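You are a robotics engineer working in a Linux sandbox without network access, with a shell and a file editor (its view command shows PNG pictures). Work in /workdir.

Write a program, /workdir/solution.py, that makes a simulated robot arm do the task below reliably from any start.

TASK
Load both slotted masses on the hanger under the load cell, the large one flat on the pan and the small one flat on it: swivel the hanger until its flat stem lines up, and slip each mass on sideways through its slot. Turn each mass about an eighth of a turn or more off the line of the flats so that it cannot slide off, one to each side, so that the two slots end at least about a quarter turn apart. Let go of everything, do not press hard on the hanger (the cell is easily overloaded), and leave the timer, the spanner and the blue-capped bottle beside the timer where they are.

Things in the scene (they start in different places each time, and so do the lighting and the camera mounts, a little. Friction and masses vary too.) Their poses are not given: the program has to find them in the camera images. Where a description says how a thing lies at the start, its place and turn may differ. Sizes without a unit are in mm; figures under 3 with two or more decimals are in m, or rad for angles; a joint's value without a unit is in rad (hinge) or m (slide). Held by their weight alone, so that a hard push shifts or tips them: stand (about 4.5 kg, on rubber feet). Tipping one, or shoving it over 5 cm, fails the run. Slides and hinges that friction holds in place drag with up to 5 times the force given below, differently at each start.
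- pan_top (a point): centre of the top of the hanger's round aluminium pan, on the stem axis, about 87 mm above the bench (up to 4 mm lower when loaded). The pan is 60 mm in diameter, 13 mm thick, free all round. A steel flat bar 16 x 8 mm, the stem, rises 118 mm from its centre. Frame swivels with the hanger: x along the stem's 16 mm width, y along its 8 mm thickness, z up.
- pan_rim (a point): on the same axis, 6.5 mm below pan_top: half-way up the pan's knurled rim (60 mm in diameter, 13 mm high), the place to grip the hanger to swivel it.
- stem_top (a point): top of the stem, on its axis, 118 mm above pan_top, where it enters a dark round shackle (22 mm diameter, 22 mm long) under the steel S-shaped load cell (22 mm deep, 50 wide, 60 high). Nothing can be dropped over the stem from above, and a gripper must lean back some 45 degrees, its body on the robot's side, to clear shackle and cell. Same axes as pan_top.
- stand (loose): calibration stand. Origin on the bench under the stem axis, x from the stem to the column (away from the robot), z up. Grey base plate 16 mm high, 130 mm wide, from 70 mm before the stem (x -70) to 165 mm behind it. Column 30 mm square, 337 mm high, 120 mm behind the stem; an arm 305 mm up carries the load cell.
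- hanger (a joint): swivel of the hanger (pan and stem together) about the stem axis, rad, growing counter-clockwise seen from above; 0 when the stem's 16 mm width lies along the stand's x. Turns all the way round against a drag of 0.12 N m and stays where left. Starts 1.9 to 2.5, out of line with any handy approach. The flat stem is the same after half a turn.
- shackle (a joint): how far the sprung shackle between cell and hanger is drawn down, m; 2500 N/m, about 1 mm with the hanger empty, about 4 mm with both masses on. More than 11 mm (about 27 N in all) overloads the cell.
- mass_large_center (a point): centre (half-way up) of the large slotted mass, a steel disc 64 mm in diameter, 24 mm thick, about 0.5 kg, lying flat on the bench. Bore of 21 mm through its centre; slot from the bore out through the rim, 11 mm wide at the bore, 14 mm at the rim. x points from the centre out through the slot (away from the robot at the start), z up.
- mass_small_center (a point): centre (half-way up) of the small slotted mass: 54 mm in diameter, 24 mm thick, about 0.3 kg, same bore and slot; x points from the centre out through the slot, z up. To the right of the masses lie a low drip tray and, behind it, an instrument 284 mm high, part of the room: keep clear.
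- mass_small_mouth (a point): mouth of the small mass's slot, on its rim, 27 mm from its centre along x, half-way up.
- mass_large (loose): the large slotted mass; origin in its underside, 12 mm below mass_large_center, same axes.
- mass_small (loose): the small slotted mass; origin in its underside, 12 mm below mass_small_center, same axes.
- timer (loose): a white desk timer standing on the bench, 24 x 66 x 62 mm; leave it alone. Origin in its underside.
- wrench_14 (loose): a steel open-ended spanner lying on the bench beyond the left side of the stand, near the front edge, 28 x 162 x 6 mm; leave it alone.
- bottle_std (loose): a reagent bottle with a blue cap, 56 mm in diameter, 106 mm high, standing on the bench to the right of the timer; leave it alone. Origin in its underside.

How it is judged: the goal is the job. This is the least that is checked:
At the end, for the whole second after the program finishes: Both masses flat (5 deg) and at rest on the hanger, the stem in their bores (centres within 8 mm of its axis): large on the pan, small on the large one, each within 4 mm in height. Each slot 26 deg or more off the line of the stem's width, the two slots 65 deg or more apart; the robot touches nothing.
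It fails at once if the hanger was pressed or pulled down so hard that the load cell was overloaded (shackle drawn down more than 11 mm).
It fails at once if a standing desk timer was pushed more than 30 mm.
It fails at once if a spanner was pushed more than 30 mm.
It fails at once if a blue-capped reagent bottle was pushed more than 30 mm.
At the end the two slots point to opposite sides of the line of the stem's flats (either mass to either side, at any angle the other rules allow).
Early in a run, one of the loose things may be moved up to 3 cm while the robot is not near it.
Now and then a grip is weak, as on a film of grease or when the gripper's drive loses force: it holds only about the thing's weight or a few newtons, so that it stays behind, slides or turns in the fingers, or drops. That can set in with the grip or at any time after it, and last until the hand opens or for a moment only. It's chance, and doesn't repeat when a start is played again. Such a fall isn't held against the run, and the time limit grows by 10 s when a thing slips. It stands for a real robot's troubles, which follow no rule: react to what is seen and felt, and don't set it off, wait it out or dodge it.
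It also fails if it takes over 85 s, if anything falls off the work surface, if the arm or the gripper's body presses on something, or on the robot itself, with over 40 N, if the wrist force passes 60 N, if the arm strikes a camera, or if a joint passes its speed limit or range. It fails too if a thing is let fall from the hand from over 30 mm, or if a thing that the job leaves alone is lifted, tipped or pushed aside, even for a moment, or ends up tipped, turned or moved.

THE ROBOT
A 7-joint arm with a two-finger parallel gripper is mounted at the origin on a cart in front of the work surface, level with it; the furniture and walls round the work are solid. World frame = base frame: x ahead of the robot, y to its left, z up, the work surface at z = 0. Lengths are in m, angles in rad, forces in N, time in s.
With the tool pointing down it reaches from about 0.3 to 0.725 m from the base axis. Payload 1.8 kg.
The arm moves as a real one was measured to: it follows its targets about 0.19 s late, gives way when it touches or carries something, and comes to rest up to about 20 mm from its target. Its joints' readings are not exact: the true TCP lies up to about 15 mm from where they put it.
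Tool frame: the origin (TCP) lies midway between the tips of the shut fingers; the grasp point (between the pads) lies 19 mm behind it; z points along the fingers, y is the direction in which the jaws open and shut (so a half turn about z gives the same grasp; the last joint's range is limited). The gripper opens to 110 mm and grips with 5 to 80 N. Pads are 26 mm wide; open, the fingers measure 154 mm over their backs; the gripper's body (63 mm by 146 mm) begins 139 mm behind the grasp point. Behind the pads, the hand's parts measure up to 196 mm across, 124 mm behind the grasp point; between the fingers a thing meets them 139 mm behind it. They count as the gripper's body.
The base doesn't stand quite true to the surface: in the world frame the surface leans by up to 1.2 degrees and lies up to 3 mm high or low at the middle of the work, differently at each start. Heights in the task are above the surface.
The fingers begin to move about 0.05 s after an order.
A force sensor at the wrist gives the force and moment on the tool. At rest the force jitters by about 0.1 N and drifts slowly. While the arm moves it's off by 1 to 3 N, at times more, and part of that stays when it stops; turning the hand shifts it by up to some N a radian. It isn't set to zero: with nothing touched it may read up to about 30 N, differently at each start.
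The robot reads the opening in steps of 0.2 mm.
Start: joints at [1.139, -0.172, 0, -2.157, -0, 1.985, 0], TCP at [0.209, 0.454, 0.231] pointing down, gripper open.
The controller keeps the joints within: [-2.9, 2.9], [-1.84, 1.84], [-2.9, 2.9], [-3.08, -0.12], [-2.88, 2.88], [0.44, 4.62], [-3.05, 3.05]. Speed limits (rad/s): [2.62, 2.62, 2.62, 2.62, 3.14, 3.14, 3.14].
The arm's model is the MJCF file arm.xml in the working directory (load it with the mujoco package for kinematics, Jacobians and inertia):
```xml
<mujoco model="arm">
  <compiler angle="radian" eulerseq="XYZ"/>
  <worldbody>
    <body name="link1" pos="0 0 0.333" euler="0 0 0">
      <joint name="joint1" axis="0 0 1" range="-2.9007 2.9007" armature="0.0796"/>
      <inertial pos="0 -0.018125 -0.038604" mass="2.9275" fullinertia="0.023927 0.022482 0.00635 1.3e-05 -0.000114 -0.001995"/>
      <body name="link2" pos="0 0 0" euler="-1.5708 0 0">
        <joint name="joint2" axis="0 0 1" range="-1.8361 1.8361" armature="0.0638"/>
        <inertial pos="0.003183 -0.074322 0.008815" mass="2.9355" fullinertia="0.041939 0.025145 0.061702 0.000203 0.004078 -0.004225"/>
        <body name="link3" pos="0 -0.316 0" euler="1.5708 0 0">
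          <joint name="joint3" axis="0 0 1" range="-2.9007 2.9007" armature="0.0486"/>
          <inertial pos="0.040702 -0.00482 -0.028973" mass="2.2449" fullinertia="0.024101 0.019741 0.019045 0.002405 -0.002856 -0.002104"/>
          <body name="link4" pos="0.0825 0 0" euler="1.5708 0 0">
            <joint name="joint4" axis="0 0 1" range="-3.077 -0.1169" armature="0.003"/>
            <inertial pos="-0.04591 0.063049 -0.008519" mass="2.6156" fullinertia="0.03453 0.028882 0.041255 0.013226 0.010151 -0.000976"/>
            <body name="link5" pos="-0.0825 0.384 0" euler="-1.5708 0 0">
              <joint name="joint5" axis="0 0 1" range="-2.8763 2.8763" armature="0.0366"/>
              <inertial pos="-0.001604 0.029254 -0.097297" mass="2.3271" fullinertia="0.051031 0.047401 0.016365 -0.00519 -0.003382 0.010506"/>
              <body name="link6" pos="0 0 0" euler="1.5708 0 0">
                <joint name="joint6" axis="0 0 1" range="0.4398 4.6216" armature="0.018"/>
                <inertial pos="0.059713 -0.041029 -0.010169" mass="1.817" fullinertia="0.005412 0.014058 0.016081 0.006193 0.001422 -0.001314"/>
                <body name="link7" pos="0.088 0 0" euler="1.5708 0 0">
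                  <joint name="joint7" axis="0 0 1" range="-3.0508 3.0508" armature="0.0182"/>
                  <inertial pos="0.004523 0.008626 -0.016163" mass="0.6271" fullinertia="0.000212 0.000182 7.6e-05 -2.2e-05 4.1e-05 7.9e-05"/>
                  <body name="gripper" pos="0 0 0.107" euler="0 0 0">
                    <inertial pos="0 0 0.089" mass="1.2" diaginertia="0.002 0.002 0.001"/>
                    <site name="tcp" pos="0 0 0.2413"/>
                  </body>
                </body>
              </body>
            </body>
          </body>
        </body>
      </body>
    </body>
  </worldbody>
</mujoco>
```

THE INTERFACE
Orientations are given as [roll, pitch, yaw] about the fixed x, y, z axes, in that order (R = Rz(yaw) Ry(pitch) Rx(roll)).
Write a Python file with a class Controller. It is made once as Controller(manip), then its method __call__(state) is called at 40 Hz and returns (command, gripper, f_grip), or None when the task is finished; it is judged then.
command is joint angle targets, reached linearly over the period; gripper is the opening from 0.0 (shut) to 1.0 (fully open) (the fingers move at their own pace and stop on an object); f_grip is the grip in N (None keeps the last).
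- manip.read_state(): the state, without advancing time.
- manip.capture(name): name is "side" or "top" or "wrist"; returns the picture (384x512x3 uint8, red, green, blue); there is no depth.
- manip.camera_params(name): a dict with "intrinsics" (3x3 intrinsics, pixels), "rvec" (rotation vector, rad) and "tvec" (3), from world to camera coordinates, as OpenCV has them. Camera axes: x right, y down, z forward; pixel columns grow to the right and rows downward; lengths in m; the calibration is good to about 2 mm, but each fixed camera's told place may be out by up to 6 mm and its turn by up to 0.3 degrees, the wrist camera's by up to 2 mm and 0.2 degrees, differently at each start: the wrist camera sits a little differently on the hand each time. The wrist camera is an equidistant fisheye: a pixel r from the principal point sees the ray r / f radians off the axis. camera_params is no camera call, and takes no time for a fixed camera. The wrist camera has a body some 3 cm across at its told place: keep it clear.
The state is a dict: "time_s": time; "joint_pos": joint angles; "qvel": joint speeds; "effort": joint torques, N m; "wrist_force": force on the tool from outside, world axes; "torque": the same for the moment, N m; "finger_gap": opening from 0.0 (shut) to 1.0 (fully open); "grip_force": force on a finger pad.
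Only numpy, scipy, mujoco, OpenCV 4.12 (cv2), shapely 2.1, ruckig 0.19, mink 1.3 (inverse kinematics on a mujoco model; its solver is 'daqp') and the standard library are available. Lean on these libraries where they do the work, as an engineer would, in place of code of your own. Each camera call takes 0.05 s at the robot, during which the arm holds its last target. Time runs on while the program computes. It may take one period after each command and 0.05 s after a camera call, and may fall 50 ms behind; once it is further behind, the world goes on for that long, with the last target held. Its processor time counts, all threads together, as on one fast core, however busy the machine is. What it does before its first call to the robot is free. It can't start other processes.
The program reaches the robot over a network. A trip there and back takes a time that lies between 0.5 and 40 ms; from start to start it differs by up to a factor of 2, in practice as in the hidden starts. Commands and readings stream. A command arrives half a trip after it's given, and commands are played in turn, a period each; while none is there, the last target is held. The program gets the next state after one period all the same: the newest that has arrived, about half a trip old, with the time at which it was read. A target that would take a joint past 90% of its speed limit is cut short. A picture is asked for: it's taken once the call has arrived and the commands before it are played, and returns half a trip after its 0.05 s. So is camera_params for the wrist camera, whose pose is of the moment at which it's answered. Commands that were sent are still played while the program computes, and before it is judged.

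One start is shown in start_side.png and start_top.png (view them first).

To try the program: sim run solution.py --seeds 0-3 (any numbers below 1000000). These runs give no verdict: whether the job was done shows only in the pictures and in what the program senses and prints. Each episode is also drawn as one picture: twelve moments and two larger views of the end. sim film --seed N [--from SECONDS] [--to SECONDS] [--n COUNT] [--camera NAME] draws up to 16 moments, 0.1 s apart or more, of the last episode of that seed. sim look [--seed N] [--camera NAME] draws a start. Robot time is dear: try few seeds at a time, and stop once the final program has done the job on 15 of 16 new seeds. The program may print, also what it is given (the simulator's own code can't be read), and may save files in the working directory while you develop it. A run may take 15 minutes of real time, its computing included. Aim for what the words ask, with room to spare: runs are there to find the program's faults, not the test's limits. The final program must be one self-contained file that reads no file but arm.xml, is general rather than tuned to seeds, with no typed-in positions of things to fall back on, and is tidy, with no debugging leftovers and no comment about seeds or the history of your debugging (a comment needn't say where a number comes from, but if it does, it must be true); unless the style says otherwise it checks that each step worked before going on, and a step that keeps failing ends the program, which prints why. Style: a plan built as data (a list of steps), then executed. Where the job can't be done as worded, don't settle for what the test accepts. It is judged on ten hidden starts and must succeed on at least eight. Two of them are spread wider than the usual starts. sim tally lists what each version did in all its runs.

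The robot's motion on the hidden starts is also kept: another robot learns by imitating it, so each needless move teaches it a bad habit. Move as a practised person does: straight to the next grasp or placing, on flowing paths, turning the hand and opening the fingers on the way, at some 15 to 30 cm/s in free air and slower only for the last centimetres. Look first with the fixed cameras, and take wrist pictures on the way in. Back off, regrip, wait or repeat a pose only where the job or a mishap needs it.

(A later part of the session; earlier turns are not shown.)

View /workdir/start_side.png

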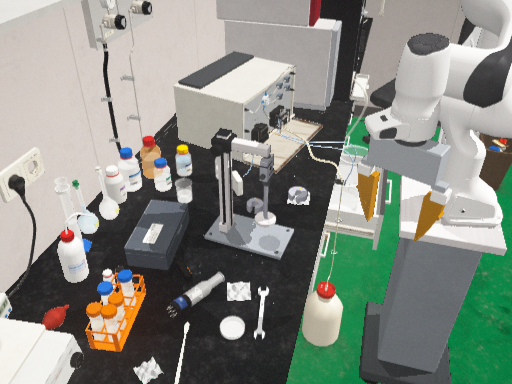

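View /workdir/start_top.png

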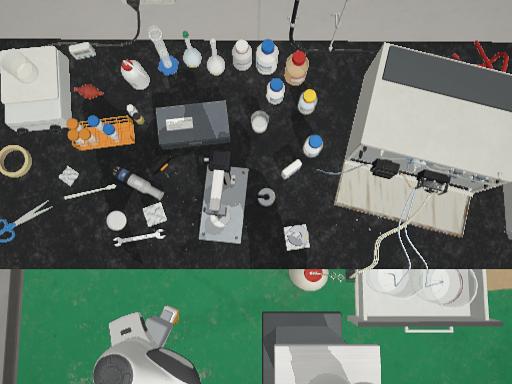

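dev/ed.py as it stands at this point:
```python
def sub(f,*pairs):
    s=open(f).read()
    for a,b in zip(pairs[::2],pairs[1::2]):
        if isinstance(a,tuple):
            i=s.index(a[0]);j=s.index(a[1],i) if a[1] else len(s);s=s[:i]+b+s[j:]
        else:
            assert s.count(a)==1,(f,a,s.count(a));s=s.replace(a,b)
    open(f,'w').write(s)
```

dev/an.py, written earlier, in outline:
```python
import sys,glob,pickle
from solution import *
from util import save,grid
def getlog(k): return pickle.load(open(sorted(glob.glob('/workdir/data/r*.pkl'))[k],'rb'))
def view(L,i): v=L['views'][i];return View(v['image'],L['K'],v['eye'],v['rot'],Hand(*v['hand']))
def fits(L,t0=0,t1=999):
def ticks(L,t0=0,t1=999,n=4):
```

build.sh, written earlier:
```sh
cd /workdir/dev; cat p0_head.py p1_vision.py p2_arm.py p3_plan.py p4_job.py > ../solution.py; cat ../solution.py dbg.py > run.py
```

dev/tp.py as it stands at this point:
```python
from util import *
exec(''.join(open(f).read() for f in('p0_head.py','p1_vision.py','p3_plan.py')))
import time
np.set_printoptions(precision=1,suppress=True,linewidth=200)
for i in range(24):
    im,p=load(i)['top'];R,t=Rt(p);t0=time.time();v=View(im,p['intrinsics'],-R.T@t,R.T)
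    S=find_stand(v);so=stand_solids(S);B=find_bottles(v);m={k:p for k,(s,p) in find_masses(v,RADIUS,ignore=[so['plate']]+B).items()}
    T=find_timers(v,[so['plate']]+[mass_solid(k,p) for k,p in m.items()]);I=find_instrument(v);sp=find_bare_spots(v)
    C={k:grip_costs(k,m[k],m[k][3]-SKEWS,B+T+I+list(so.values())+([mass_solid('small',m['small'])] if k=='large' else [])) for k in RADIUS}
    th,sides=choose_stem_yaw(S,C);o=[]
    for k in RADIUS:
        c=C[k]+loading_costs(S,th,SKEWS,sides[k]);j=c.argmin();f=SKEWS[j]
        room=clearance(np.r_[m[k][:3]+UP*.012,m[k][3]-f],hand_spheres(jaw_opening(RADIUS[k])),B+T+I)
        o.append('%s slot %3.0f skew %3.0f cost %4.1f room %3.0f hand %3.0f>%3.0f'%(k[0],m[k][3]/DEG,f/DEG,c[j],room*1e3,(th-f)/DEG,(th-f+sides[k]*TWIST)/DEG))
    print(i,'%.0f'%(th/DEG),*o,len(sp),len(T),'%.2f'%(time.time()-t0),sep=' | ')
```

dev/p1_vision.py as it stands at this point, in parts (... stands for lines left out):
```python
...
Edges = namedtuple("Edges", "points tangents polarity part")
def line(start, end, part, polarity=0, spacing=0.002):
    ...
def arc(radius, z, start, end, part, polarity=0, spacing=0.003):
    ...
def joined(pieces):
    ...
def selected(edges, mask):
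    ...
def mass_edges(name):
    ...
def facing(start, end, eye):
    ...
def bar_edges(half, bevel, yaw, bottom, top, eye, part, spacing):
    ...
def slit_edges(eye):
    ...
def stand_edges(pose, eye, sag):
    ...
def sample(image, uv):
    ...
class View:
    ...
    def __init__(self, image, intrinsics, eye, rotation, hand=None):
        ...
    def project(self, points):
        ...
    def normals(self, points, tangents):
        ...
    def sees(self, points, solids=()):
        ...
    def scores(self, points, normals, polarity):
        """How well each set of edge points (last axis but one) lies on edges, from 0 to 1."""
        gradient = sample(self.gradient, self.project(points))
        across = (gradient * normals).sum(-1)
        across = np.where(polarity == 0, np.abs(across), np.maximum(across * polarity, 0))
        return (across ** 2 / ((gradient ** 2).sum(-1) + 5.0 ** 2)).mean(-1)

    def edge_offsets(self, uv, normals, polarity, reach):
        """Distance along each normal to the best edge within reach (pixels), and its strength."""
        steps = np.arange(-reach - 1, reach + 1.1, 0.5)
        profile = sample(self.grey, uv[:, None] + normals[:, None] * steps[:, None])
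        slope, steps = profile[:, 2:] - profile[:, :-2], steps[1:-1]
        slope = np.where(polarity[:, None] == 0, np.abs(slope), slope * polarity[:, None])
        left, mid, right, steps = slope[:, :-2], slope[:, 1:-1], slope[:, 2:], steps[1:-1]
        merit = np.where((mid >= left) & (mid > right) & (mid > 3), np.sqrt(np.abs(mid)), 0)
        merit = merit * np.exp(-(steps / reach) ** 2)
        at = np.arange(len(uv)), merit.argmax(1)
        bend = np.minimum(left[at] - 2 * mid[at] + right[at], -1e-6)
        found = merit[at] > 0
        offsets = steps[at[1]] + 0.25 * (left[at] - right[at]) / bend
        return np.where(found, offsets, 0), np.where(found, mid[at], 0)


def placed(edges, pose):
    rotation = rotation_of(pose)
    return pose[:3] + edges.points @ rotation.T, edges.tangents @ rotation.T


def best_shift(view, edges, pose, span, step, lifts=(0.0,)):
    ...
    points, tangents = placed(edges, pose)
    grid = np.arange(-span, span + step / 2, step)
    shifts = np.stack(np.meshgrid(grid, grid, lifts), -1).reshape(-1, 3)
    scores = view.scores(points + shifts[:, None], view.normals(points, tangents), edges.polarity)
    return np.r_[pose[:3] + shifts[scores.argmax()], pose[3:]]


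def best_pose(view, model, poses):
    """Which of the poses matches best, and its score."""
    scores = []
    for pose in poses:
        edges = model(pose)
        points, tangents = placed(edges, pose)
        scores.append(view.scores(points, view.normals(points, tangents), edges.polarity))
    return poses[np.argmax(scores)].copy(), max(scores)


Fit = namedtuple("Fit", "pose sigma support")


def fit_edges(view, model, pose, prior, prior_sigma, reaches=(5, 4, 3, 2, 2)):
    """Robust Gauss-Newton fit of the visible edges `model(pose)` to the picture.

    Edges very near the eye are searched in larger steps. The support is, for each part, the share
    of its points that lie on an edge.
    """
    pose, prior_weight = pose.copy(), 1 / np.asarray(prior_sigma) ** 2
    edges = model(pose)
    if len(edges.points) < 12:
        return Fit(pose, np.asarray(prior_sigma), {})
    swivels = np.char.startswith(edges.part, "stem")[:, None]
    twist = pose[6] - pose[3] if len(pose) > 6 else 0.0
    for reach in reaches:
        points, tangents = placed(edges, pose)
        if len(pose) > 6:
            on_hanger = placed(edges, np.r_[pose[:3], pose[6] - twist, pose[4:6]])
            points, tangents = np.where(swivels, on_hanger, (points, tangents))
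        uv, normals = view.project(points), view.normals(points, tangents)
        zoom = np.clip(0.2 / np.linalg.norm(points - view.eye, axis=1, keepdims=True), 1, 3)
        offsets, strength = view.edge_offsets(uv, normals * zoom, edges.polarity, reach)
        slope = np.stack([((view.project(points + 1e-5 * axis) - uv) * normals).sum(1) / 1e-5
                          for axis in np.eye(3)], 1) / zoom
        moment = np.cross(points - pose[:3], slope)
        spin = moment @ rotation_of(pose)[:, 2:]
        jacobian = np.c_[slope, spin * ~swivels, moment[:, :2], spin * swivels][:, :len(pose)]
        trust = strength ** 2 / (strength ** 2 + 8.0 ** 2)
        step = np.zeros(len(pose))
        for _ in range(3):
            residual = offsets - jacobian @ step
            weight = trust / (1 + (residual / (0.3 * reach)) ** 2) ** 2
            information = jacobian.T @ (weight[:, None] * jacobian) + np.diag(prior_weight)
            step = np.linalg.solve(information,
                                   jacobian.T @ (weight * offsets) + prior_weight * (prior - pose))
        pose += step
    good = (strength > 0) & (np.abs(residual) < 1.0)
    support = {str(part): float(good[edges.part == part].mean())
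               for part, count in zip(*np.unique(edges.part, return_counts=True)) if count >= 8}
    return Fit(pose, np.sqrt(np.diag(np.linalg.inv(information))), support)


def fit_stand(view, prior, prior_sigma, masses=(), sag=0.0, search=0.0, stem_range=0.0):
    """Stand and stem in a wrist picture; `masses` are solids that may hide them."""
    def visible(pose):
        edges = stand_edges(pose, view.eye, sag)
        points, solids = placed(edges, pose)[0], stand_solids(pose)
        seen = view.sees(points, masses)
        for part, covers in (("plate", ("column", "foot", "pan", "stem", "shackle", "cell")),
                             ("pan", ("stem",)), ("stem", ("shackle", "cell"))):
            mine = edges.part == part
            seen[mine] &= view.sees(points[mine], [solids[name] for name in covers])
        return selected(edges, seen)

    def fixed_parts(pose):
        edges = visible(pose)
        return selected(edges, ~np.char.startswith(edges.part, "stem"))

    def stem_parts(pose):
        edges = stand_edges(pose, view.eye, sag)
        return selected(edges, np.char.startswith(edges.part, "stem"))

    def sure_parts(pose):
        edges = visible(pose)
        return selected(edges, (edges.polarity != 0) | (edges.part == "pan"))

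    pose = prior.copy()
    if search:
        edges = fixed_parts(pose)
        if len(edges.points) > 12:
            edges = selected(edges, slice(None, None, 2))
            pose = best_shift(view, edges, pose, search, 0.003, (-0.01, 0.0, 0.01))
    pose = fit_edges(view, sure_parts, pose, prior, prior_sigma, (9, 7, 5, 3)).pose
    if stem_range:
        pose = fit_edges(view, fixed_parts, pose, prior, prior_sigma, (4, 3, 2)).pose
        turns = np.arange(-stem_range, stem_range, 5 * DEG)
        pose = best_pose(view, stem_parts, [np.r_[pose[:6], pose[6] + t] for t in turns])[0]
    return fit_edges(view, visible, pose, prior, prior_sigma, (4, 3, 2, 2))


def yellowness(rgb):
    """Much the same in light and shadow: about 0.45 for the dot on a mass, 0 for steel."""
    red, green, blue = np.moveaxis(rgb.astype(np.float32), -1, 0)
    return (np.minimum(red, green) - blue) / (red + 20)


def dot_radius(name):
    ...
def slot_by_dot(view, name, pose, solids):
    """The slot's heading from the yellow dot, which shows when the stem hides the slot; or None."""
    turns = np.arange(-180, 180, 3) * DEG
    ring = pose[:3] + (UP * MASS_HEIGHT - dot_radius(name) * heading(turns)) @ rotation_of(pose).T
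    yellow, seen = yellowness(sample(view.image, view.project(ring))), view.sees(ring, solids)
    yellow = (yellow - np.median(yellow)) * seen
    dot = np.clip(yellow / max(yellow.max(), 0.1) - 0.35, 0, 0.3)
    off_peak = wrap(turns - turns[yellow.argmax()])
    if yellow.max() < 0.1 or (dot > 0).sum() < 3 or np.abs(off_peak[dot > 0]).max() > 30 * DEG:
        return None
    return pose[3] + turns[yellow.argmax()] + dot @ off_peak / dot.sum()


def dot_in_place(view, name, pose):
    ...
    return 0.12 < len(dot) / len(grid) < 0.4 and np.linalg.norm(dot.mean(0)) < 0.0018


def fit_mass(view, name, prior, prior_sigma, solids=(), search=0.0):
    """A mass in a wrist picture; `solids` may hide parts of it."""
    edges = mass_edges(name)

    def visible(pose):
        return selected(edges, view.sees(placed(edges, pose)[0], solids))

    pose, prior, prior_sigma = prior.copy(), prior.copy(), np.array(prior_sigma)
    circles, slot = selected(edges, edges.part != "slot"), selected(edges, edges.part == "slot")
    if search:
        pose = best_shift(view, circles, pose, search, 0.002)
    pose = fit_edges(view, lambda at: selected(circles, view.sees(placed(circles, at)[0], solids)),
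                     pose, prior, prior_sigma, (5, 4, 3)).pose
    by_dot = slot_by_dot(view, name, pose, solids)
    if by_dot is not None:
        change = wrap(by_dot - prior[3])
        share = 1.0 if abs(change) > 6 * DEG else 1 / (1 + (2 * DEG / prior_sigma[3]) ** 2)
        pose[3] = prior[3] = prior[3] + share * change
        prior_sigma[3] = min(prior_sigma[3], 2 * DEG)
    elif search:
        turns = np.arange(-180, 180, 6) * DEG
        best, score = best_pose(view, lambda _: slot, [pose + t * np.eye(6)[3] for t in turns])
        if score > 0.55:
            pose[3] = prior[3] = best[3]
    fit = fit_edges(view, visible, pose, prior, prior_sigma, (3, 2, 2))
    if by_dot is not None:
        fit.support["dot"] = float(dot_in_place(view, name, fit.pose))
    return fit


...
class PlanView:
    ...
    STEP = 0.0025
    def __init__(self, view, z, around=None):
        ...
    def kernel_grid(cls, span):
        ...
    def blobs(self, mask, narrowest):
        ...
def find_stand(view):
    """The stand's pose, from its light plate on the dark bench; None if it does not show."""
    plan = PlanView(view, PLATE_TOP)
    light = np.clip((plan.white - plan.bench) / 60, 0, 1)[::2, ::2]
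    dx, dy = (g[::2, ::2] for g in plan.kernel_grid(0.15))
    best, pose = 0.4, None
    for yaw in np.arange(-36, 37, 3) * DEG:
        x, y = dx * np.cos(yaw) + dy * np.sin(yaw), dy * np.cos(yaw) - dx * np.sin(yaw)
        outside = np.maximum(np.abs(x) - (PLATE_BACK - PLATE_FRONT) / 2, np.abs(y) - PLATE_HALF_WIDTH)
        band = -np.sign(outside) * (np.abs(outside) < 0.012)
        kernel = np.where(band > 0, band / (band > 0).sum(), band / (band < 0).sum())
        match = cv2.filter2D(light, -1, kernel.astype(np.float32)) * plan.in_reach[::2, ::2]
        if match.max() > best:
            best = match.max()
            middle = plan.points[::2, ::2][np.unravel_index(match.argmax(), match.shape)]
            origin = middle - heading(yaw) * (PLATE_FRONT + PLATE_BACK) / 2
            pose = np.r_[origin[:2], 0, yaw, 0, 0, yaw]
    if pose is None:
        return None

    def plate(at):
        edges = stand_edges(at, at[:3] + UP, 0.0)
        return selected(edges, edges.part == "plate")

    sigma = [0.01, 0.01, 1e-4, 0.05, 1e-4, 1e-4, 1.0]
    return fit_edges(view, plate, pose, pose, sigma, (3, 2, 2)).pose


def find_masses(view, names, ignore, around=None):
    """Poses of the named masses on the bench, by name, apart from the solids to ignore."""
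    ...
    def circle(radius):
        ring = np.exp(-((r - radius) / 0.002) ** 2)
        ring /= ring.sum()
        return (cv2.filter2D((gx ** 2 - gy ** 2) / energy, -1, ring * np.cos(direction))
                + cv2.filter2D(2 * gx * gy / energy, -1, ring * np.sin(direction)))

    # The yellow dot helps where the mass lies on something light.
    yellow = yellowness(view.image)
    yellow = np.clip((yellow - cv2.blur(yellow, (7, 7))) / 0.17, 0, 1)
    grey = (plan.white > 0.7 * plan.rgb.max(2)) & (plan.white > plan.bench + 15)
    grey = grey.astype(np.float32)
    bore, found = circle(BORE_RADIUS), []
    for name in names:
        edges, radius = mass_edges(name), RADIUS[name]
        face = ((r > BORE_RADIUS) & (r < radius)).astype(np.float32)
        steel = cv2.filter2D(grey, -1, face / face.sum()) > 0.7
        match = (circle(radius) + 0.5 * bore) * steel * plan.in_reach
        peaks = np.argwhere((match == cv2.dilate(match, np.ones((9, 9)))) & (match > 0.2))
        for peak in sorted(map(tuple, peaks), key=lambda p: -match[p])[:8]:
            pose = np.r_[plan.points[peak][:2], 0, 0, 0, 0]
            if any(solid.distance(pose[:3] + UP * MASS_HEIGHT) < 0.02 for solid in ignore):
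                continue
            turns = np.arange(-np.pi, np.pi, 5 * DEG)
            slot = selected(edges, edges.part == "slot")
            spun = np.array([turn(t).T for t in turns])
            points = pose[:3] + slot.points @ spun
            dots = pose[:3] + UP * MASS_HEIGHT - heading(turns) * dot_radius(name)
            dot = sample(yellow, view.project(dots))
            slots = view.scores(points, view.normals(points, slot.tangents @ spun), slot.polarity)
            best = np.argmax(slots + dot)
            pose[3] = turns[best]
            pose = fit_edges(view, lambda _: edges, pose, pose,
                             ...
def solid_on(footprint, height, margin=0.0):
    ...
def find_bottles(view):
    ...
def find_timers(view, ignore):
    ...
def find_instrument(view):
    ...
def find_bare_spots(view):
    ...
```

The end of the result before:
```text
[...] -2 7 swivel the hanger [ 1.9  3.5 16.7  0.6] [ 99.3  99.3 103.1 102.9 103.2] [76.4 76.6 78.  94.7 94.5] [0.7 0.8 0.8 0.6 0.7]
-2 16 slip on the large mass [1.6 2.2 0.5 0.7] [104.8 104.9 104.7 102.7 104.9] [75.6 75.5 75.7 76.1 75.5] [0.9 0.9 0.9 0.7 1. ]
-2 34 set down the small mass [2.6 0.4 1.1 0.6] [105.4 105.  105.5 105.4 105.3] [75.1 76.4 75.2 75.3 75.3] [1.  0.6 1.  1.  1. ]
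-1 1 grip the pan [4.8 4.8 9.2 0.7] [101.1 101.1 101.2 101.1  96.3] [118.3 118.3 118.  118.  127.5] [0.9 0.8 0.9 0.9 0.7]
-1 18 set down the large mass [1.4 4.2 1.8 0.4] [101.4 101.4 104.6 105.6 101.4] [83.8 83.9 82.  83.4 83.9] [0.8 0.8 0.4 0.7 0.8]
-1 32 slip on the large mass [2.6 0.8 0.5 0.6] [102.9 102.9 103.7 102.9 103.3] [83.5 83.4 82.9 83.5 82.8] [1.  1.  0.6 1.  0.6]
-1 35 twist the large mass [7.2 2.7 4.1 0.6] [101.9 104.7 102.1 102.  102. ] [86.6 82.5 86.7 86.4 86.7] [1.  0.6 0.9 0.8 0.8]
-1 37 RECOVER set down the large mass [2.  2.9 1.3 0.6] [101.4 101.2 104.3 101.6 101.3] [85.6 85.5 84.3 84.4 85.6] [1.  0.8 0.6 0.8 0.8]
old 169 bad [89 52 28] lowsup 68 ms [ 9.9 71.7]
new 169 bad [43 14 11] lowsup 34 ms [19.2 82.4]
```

```bash
cd /workdir/dev; python - <<'E'
from ed import sub
sub('p1_vision.py',
('    def edge_offsets(','def placed('),'''    def edge_profiles(self, uv, normals, polarity, reach):
        """Distances along the normals (pixels) to the edges within reach, and their strengths."""
        steps = np.arange(-reach - 1, reach + 1.1, 0.5)
        profile = sample(self.grey, uv[:, None] + normals[:, None] * steps[:, None])
        slope = profile[:, 2:] - profile[:, :-2]
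        slope = np.where(polarity[:, None] == 0, np.abs(slope), slope * polarity[:, None])
        left, mid, right = slope[:, :-2], slope[:, 1:-1], slope[:, 2:]
        peak = (mid >= left) & (mid > right) & (mid > 3)
        bend = np.minimum(left - 2 * mid + right, -1e-6)
        return (steps[2:-2] + 0.25 * (left - right) / bend) * peak, mid * peak

    def edge_offsets(self, uv, normals, polarity, reach):
        """The same for the one best edge on each normal; both are 0 if there is none."""
        offsets, strength = self.edge_profiles(uv, normals, polarity, reach)
        best = np.arange(len(uv)), (np.sqrt(strength) * np.exp(-(offsets / reach) ** 2)).argmax(1)
        return offsets[best], strength[best]

    def search_lines(self, points, tangents):
        """Pixels, normals, and how far along its normal each moves when the thing shifts.

        The normals are longer for points very near the eye, which move further.
        """
        uv, normals = self.project(points), self.normals(points, tangents)
        zoom = np.clip(0.2 / np.linalg.norm(points - self.eye, axis=1, keepdims=True), 1, 3)
        slope = np.stack([((self.project(points + 1e-5 * axis) - uv) * normals).sum(1) / 1e-5
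                          for axis in np.eye(3)], 1)
        return uv, normals * zoom, slope / zoom


''',
'''def best_pose(''','''def best_nudge(view, edges, pose):
    """The pose, shifted by a few millimetres, at which all parts match best."""
    reach, grid = 14, np.linspace(-0.006, 0.006, 11)
    uv, normals, slope = view.search_lines(*placed(edges, pose))
    strength = view.edge_profiles(uv, normals, edges.polarity, reach)[1]
    match = cv2.filter2D(strength / (strength + 8), -1, np.float32([[0.3, 0.7, 1, 0.7, 0.3]]))
    shifts = np.stack(np.meshgrid(grid, grid, grid), -1).reshape(-1, 3)
    columns = np.clip(2 * (shifts @ slope.T + reach) + 0.5, 0, 4 * reach).astype(int)
    _, parts, counts = np.unique(edges.part, return_inverse=True, return_counts=True)
    weight = 1 / np.sqrt(counts[parts])
    scores = match[np.arange(len(uv)), columns] @ weight / weight.sum() - 1000 * (shifts ** 2).sum(1)
    return np.r_[pose[:3] + shifts[scores.argmax()], pose[3:]]


def best_pose(''',
'''    Edges very near the eye are searched in larger steps. The support is, for each part, the share
    of its points that lie on an edge.
''','''    The support is, for each part, the share of its points that lie on an edge.
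''',
('        uv, normals = view.project(points), view.normals(points, tangents)\n        zoom = np.clip(0.2 / np.linalg.norm(points - view.eye','        moment = '),
'''        uv, normals, slope = view.search_lines(points, tangents)
        offsets, strength = view.edge_offsets(uv, normals, edges.polarity, reach)
''',
('def fit_stand(','def yellowness'),'''def fit_stand(view, prior, prior_sigma, masses=(), sag=0.0, search=0.0, stem_range=0.0):
    """Stand and stem in a wrist picture; `masses` are solids that may hide them."""
    def visible(pose, with_stem):
        edges, solids = stand_edges(pose, view.eye, sag), stand_solids(pose)
        edges = selected(edges, with_stem | ~np.char.startswith(edges.part, "stem"))
        points = placed(edges, pose)[0]
        seen = view.sees(points, masses)
        for part, covers in (("plate", ("column", "foot", "pan", "stem", "shackle", "cell")),
                             ("pan", ("stem",)), ("stem", ("shackle", "cell"))):
            mine = edges.part == part
            seen[mine] &= view.sees(points[mine], [solids[name] for name in covers])
        return selected(edges, seen)

    def stem_parts(pose):
        edges = stand_edges(pose, view.eye, sag)
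        return selected(edges, np.char.startswith(edges.part, "stem"))

    pose, edges = prior, visible(prior, not stem_range)
    if len(edges.points) < 24:
        return Fit(prior, np.asarray(prior_sigma), {})
    if search:
        pose = best_shift(view, selected(edges, slice(None, None, 2)), pose, search, 0.003, (-0.01, 0.0, 0.01))
        sure = selected(edges, (edges.polarity != 0) | (edges.part == "pan"))
        pose = fit_edges(view, sure, pose, prior, prior_sigma, (9, 7, 5, 3)).pose
        edges = visible(pose, not stem_range)
    pose = best_nudge(view, edges, pose)
    if stem_range:
        pose = fit_edges(view, edges, pose, prior, prior_sigma, (3, 2, 2)).pose
        turns = np.arange(-stem_range, stem_range, 5 * DEG)
        pose = best_pose(view, stem_parts, [np.r_[pose[:6], pose[6] + t] for t in turns])[0]
        edges = visible(pose, True)
    return fit_edges(view, edges, pose, prior, prior_sigma, (3, 3, 2, 2))


''',
'def fit_edges(view, model, pose, prior, prior_sigma, reaches=(5, 4, 3, 2, 2)):','def fit_edges(view, edges, pose, prior, prior_sigma, reaches):',
'fit of the visible edges `model(pose)` to','fit of the edges to',
'    edges = model(pose)\n    if len(edges.points) < 12:','    if len(edges.points) < 12:',
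('    def visible(pose):\n        return selected(edges, view.sees(placed(edges, pose)[0], solids))','    pose, prior, prior_sigma = prior.copy()'),
'''    def visible(part, pose):
        return selected(part, view.sees(placed(part, pose)[0], solids))

''',
('    pose = fit_edges(view, lambda at: selected(circles','    by_dot ='),'    pose = fit_edges(view, visible(circles, pose), pose, prior, prior_sigma, (5, 4, 3)).pose\n',
'fit = fit_edges(view, visible, pose, prior, prior_sigma, (3, 2, 2))','fit = fit_edges(view, visible(edges, pose), pose, prior, prior_sigma, (3, 2, 2))',
('    def plate(at):','    sigma = [0.01, 0.01, 1e-4'),'''    edges = stand_edges(pose, pose[:3] + UP, 0.0)
''',
'fit_edges(view, plate, pose, pose, sigma','fit_edges(view, selected(edges, edges.part == "plate"), pose, pose, sigma',
'fit_edges(view, lambda _: edges, pose, pose,','fit_edges(view, edges, pose, pose,',
'        return None\n\n    edges = stand_edges(pose, pose[:3]','        return None\n    edges = stand_edges(pose, pose[:3]',
)
E
cd ..; sh dev/build.sh; cd dev; OMP_NUM_THREADS=1 python st3.py 11
```

```text
-10 2 grip the pan [2.  2.3 3.  0.7] [100.4  99.8 100.9 100.8  98.1] [139.9 141.6 139.8 139.7 142.9] [0.7 0.9 0.7 0.7 0.9]
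-9 24 twist the small mass [3.2 0.8 1.9 0.5] [106.1 106.1 106.  106.1 106.8] [82.1 82.4 81.9 82.2 84.1] [0.9 0.9 0.9 0.9 0.5]
-8 3 swivel the hanger [ 1.4  0.8 21.8  0.7] [102.9 102.1 102.9 103.3 102.7] [96.6 61.8 83.6 83.2 83.8] [0.7 0.7 0.7 0.7 0.7]
-8 29 twist the small mass [1.2 1.1 6.3 0.6] [101.8 102.  103.2 102.5 102.1] [88.4 88.9 82.1 87.7 88.6] [0.7 0.7 0.6 0.6 0.7]
-7 2 grip the pan [ 0.7  0.3 12.   0.8] [100.6 100.7 100.9 100.5 100.7] [116.9 116.9 104.8 116.9 116.6] [0.9 0.8 0.9 0.9 0.9]
-6 18 twist the large mass [1.1 1.6 8.  0.9] [103.  104.5 102.9 102.7 102.4] [91.9 83.6 91.5 91.6 91.3] [1.  1.  1.  1.  0.9]
-5 2 grip the pan [3.5 2.3 8.6 0.5] [102.  101.8 104.3 101.9 102. ] [123.7 123.8 115.1 123.7 123.8] [0.9 0.9 0.5 0.9 0.9]
-4 2 grip the pan [ 2.7  2.6 16.   0.7] [96.1 94.  97.1 96.7 96.7] [115.3 131.2 114.9 115.1 115.2] [0.8 0.7 0.8 0.8 0.8]
-4 8 line up the large mass [7.4 0.2 0.7 0.3] [95.  95.2 95.3 95.3 95.4] [78.6 78.6 78.6 78.6 77.9] [1.  0.9 1.  1.  0.3]
-4 29 twist the small mass [1.3 0.5 6.6 0.8] [96.4 96.9 97.1 96.2 96.6] [82.2 75.6 75.9 75.5 82.5] [0.8 0.9 0.9 0.8 0.9]
-3 32 set down the small mass [5.  7.2 2.  0.3] [100.1 100.2 107.2  99.9  99.8] [84.6 84.3 82.2 84.2 83.7] [1.  1.  0.3 1.  0.9]
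-2 4 grip the pan [5.5 5.1 5.4 0.4] [101.1 101.  101.1  96.  101.1] [83.1 83.  77.2 82.6 77.2] [0.7 0.7 0.9 0.4 0.9]
-2 7 swivel the hanger [ 1.2  0.4 11.   0.8] [103.4 103.5 103.2 103.8 103.4] [78.2 78.4 78.1 78.3 89.3] [0.8 0.8 0.8 0.8 0.8]
-1 18 set down the large mass [2.7 8.4 0.8 0.3] [101.5 110.  110.1 110.1 101.8] [83.9 83.3 83.  83.2 84.1] [1.  0.9 0.5 0.3 1. ]
-1 35 twist the large mass [1.6 0.2 0.5 0.5] [101.8 102.2 102.  101.9 101.9] [86.5 86.  86.7 86.5 86.4] [1.  0.5 1.  1.  0.9]
-1 36 set down the large mass [5.  6.7 2.7 0. ] [101.3 109.9 109.5 101.7 108. ] [85.5 84.5 84.  81.3 81.7] [1.  0.2 0.8 0.5 0. ]
-1 37 RECOVER set down the large mass [0.9 7.7 0.7 0.8] [109.3 101.1 109.5 108.8 101.1] [84.8 85.5 84.8 84.4 85.5] [0.8 1.  0.8 0.8 1. ]
new 169 bad [10  6  9] lowsup 11 ms [13.  74.8]
```

```bash
cd /workdir/dev; cat > st4.py <<'E'
from an import *
rows=[]
for k in range(-11,0):
    L=getlog(k);row=[]
    truth=[f for f in L['fits'] if f[1]=='stand' and L['views'][f[0]]['step'].startswith('slip on the l')][1][2][6]
    ts=[t for t,n in L['steps'] if n.startswith('swivel')][0]
    Y=[(T['st']['time_s'],T['pose'][3]) for T in L['ticks']];Y=np.array(Y)
    sw=[f for f in L['fits'] if f[1]=='stand' and L['views'][f[0]]['step'].startswith('swivel')][0]
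    turned=np.interp(L['views'][sw[0]]['t'],*Y.T)-np.interp(ts,*Y.T)
    F=[f for f in L['fits'] if f[1]=='stand']
    F=F[:4]+[[f for f in F if L['views'][f[0]]['step'].startswith('line up the l')][-1]]+[[f for f in F if L['views'][f[0]]['step'].startswith('line up the s') or k==-1][-1]]
    out=[]
    for n,(i,kind,p,s,sup,e) in enumerate(F):
        v=view(L,i);ms=[mass_solid(*m) for m in e['masses'].items()]
        f=fit_stand(v,e['prior'],e['sig'],ms,e['sag'],e['search'],e['stem_range']);t0=truth-(turned if n<3 else 0)
        A=np.arange(-90,90,2);sc=[]
        for a in A:
            P=np.r_[f.pose[:6],t0+a*DEG];ed=stand_edges(P,v.eye,e['sag']);ed=selected(ed,np.char.startswith(ed.part,'stem'));pt,tg=placed(ed,P);sc.append(v.scores(pt,v.normals(pt,tg),ed.polarity))
        im=np.full((110,300,3),255,np.uint8);cv2.line(im,(150,0),(150,110),(200,200,200));cv2.polylines(im,[np.c_[(A+90)*300/180,105-100*np.array(sc)].astype(np.int32)],False,(0,0,200));
        x=int(150+wrap(f.pose[6]-t0,np.pi)/DEG*300/180);cv2.line(im,(x,90),(x,110),(255,0,0),2);cv2.rectangle(im,(0,0),(299,109),(0,0,0));rows.append(im);out.append(wrap(f.pose[6]-t0,np.pi)/DEG)
    print(k,np.array(out))
save('/tmp/z0.png',grid(rows,6))
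E
python st4.py
```

View /tmp/z0.png

```text
-11 [-3.6 -2.8 -1.5 -0.2 -0.1  3.8]
-10 [-7.  -0.2  1.7  0.   0.4  2.8]
-9 [-1.6 -0.2 -0.6  0.1  0.1  5.2]
-8 [-6.8 -5.6 -3.4  9.6 -1.2 -4.3]
-7 [-0.6 -1.3 -1.2 -1.7 -1.   0. ]
-6 [-0.7 -0.7 -1.1 -1.3 -0.5  5.2]
-5 [-0.5 -1.8 -1.9 -3.5 -0.6 -1.3]
-4 [-3.5 -2.9 -3.2 -1.8 -1.  -3.2]
-3 [-1.7 -2.8 -4.6 -3.2 -1.2 -2.5]
-2 [-1.4 -1.7 -1.7 -1.2  0.8  2.5]
-1 [-4.3 -1.5 -1.6 -1.7  2.5  4.2]
```

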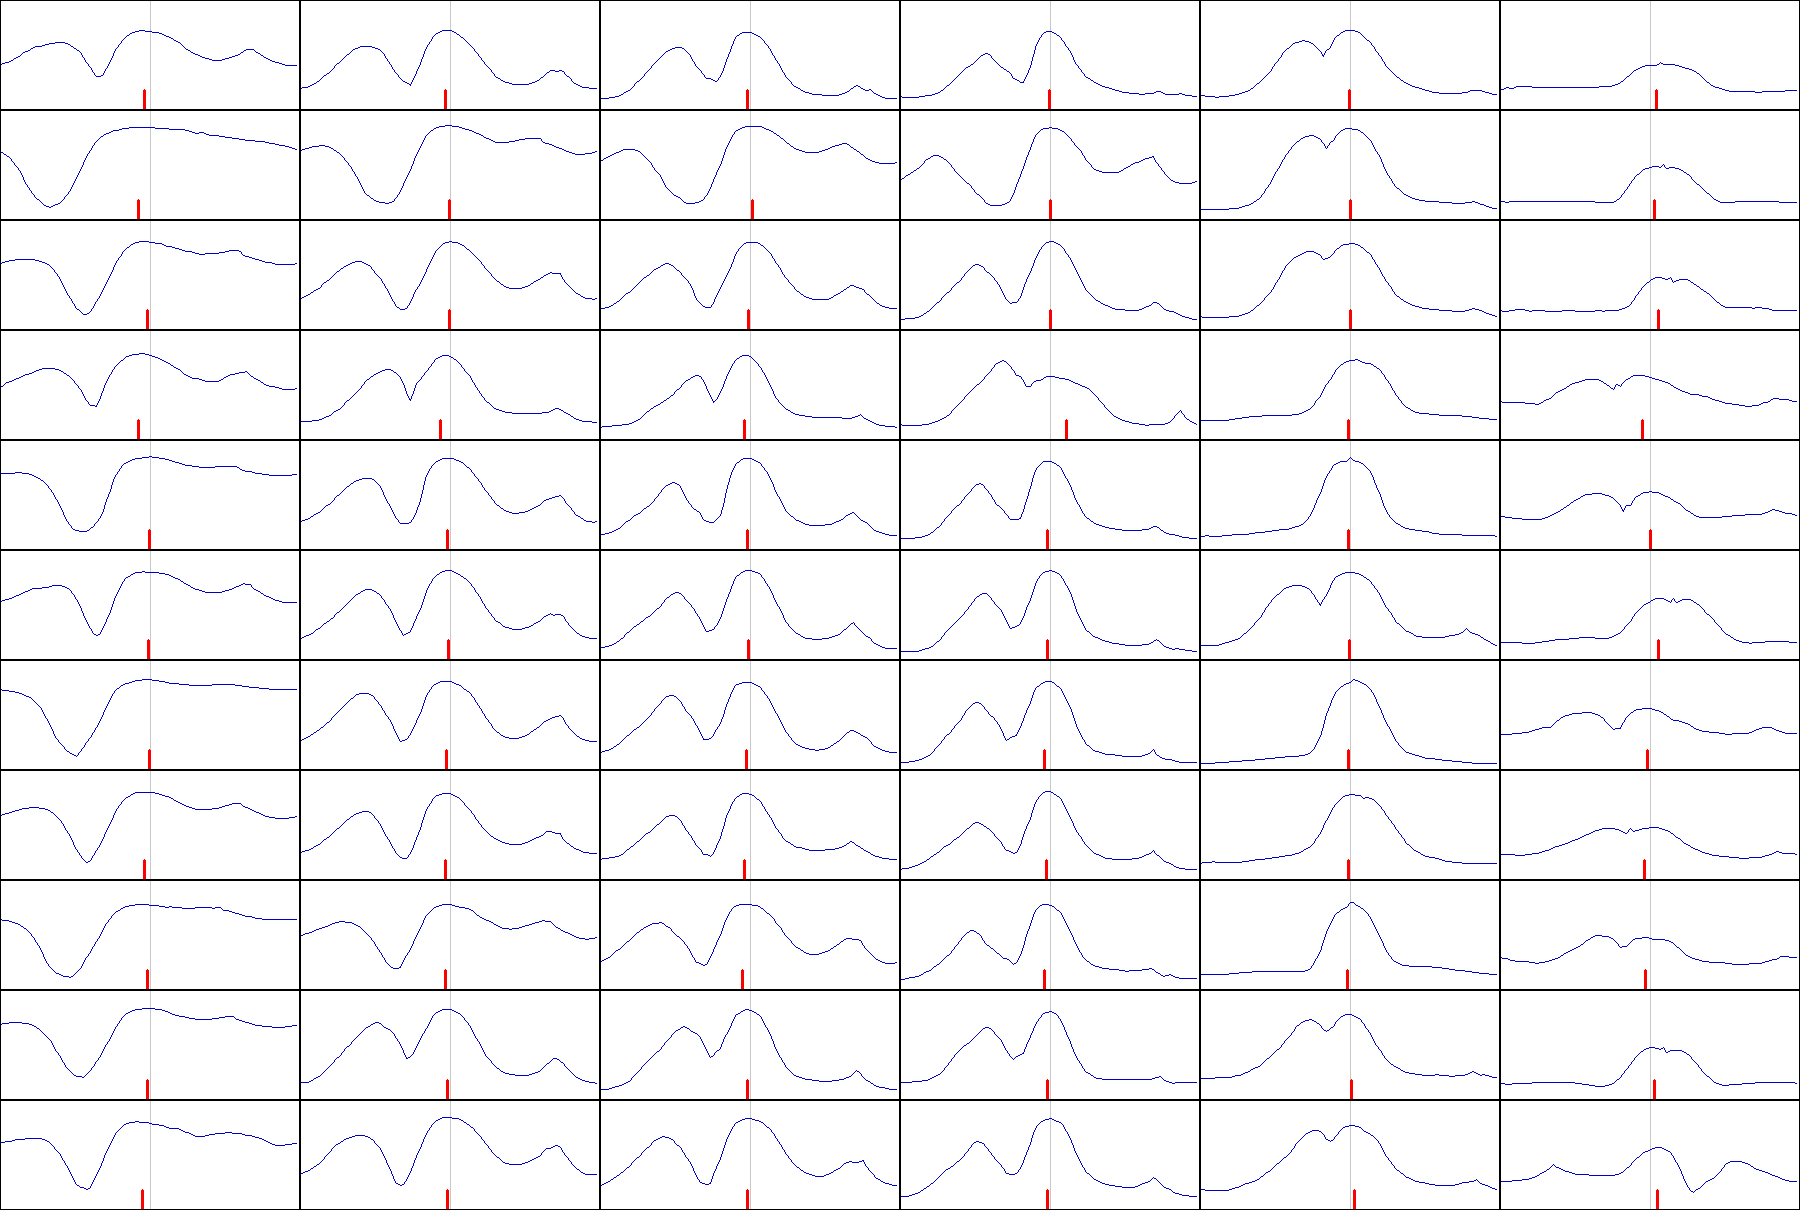

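```bash
cd /workdir/dev; python -c "
from an import *
o=[]
for kk,i in ((-8,3),(-6,3),(-2,3)):
    L=getlog(kk)
    v=view(L,i);k=3;im=cv2.resize(v.image,None,fx=k,fy=k,interpolation=cv2.INTER_CUBIC)
    for j,kind,p,s,sup,e in L['fits']:
        if j==i and kind=='stand':
            f=fit_stand(v,e['prior'],e['sig'],[],0,0,e['stem_range']);p=f.pose;print(f.support,e['prior'][:3]*1e3,p[:3]*1e3)
            for u in v.project(placed(stand_edges(p,v.eye,e['sag']),p)[0]): cv2.circle(im,tuple(((u+.5)*k-.5).round().astype(int).tolist()),1,(255,0,0),-1)
    o.append(im[:900,300:960])
save('/tmp/z0.png',grid(o,3))"
```

View /tmp/z0.png

```text
{'cell foot': 0.9705882352941176, 'pan': 0.45454545454545453, 'plate': 1.0, 'slit': 0.6842105263157895, 'stem': 0.5454545454545454, 'stem foot': 0.4666666666666667} [518.5 387.3   2.4] [520.2 388.8   2.9]
{'cell foot': 1.0, 'pan': 0.3333333333333333, 'plate': 1.0, 'slit': 1.0, 'stem': 0.9642857142857143, 'stem foot': 0.8666666666666667} [489.9 306.7   3.2] [490.  308.2   4.3]
{'cell foot': 1.0, 'pan': 0.5581395348837209, 'plate': 1.0, 'stem': 0.8846153846153846, 'stem foot': 0.6666666666666666} [573.2 258.9  -1.9] [573.2 258.    3.8]
```

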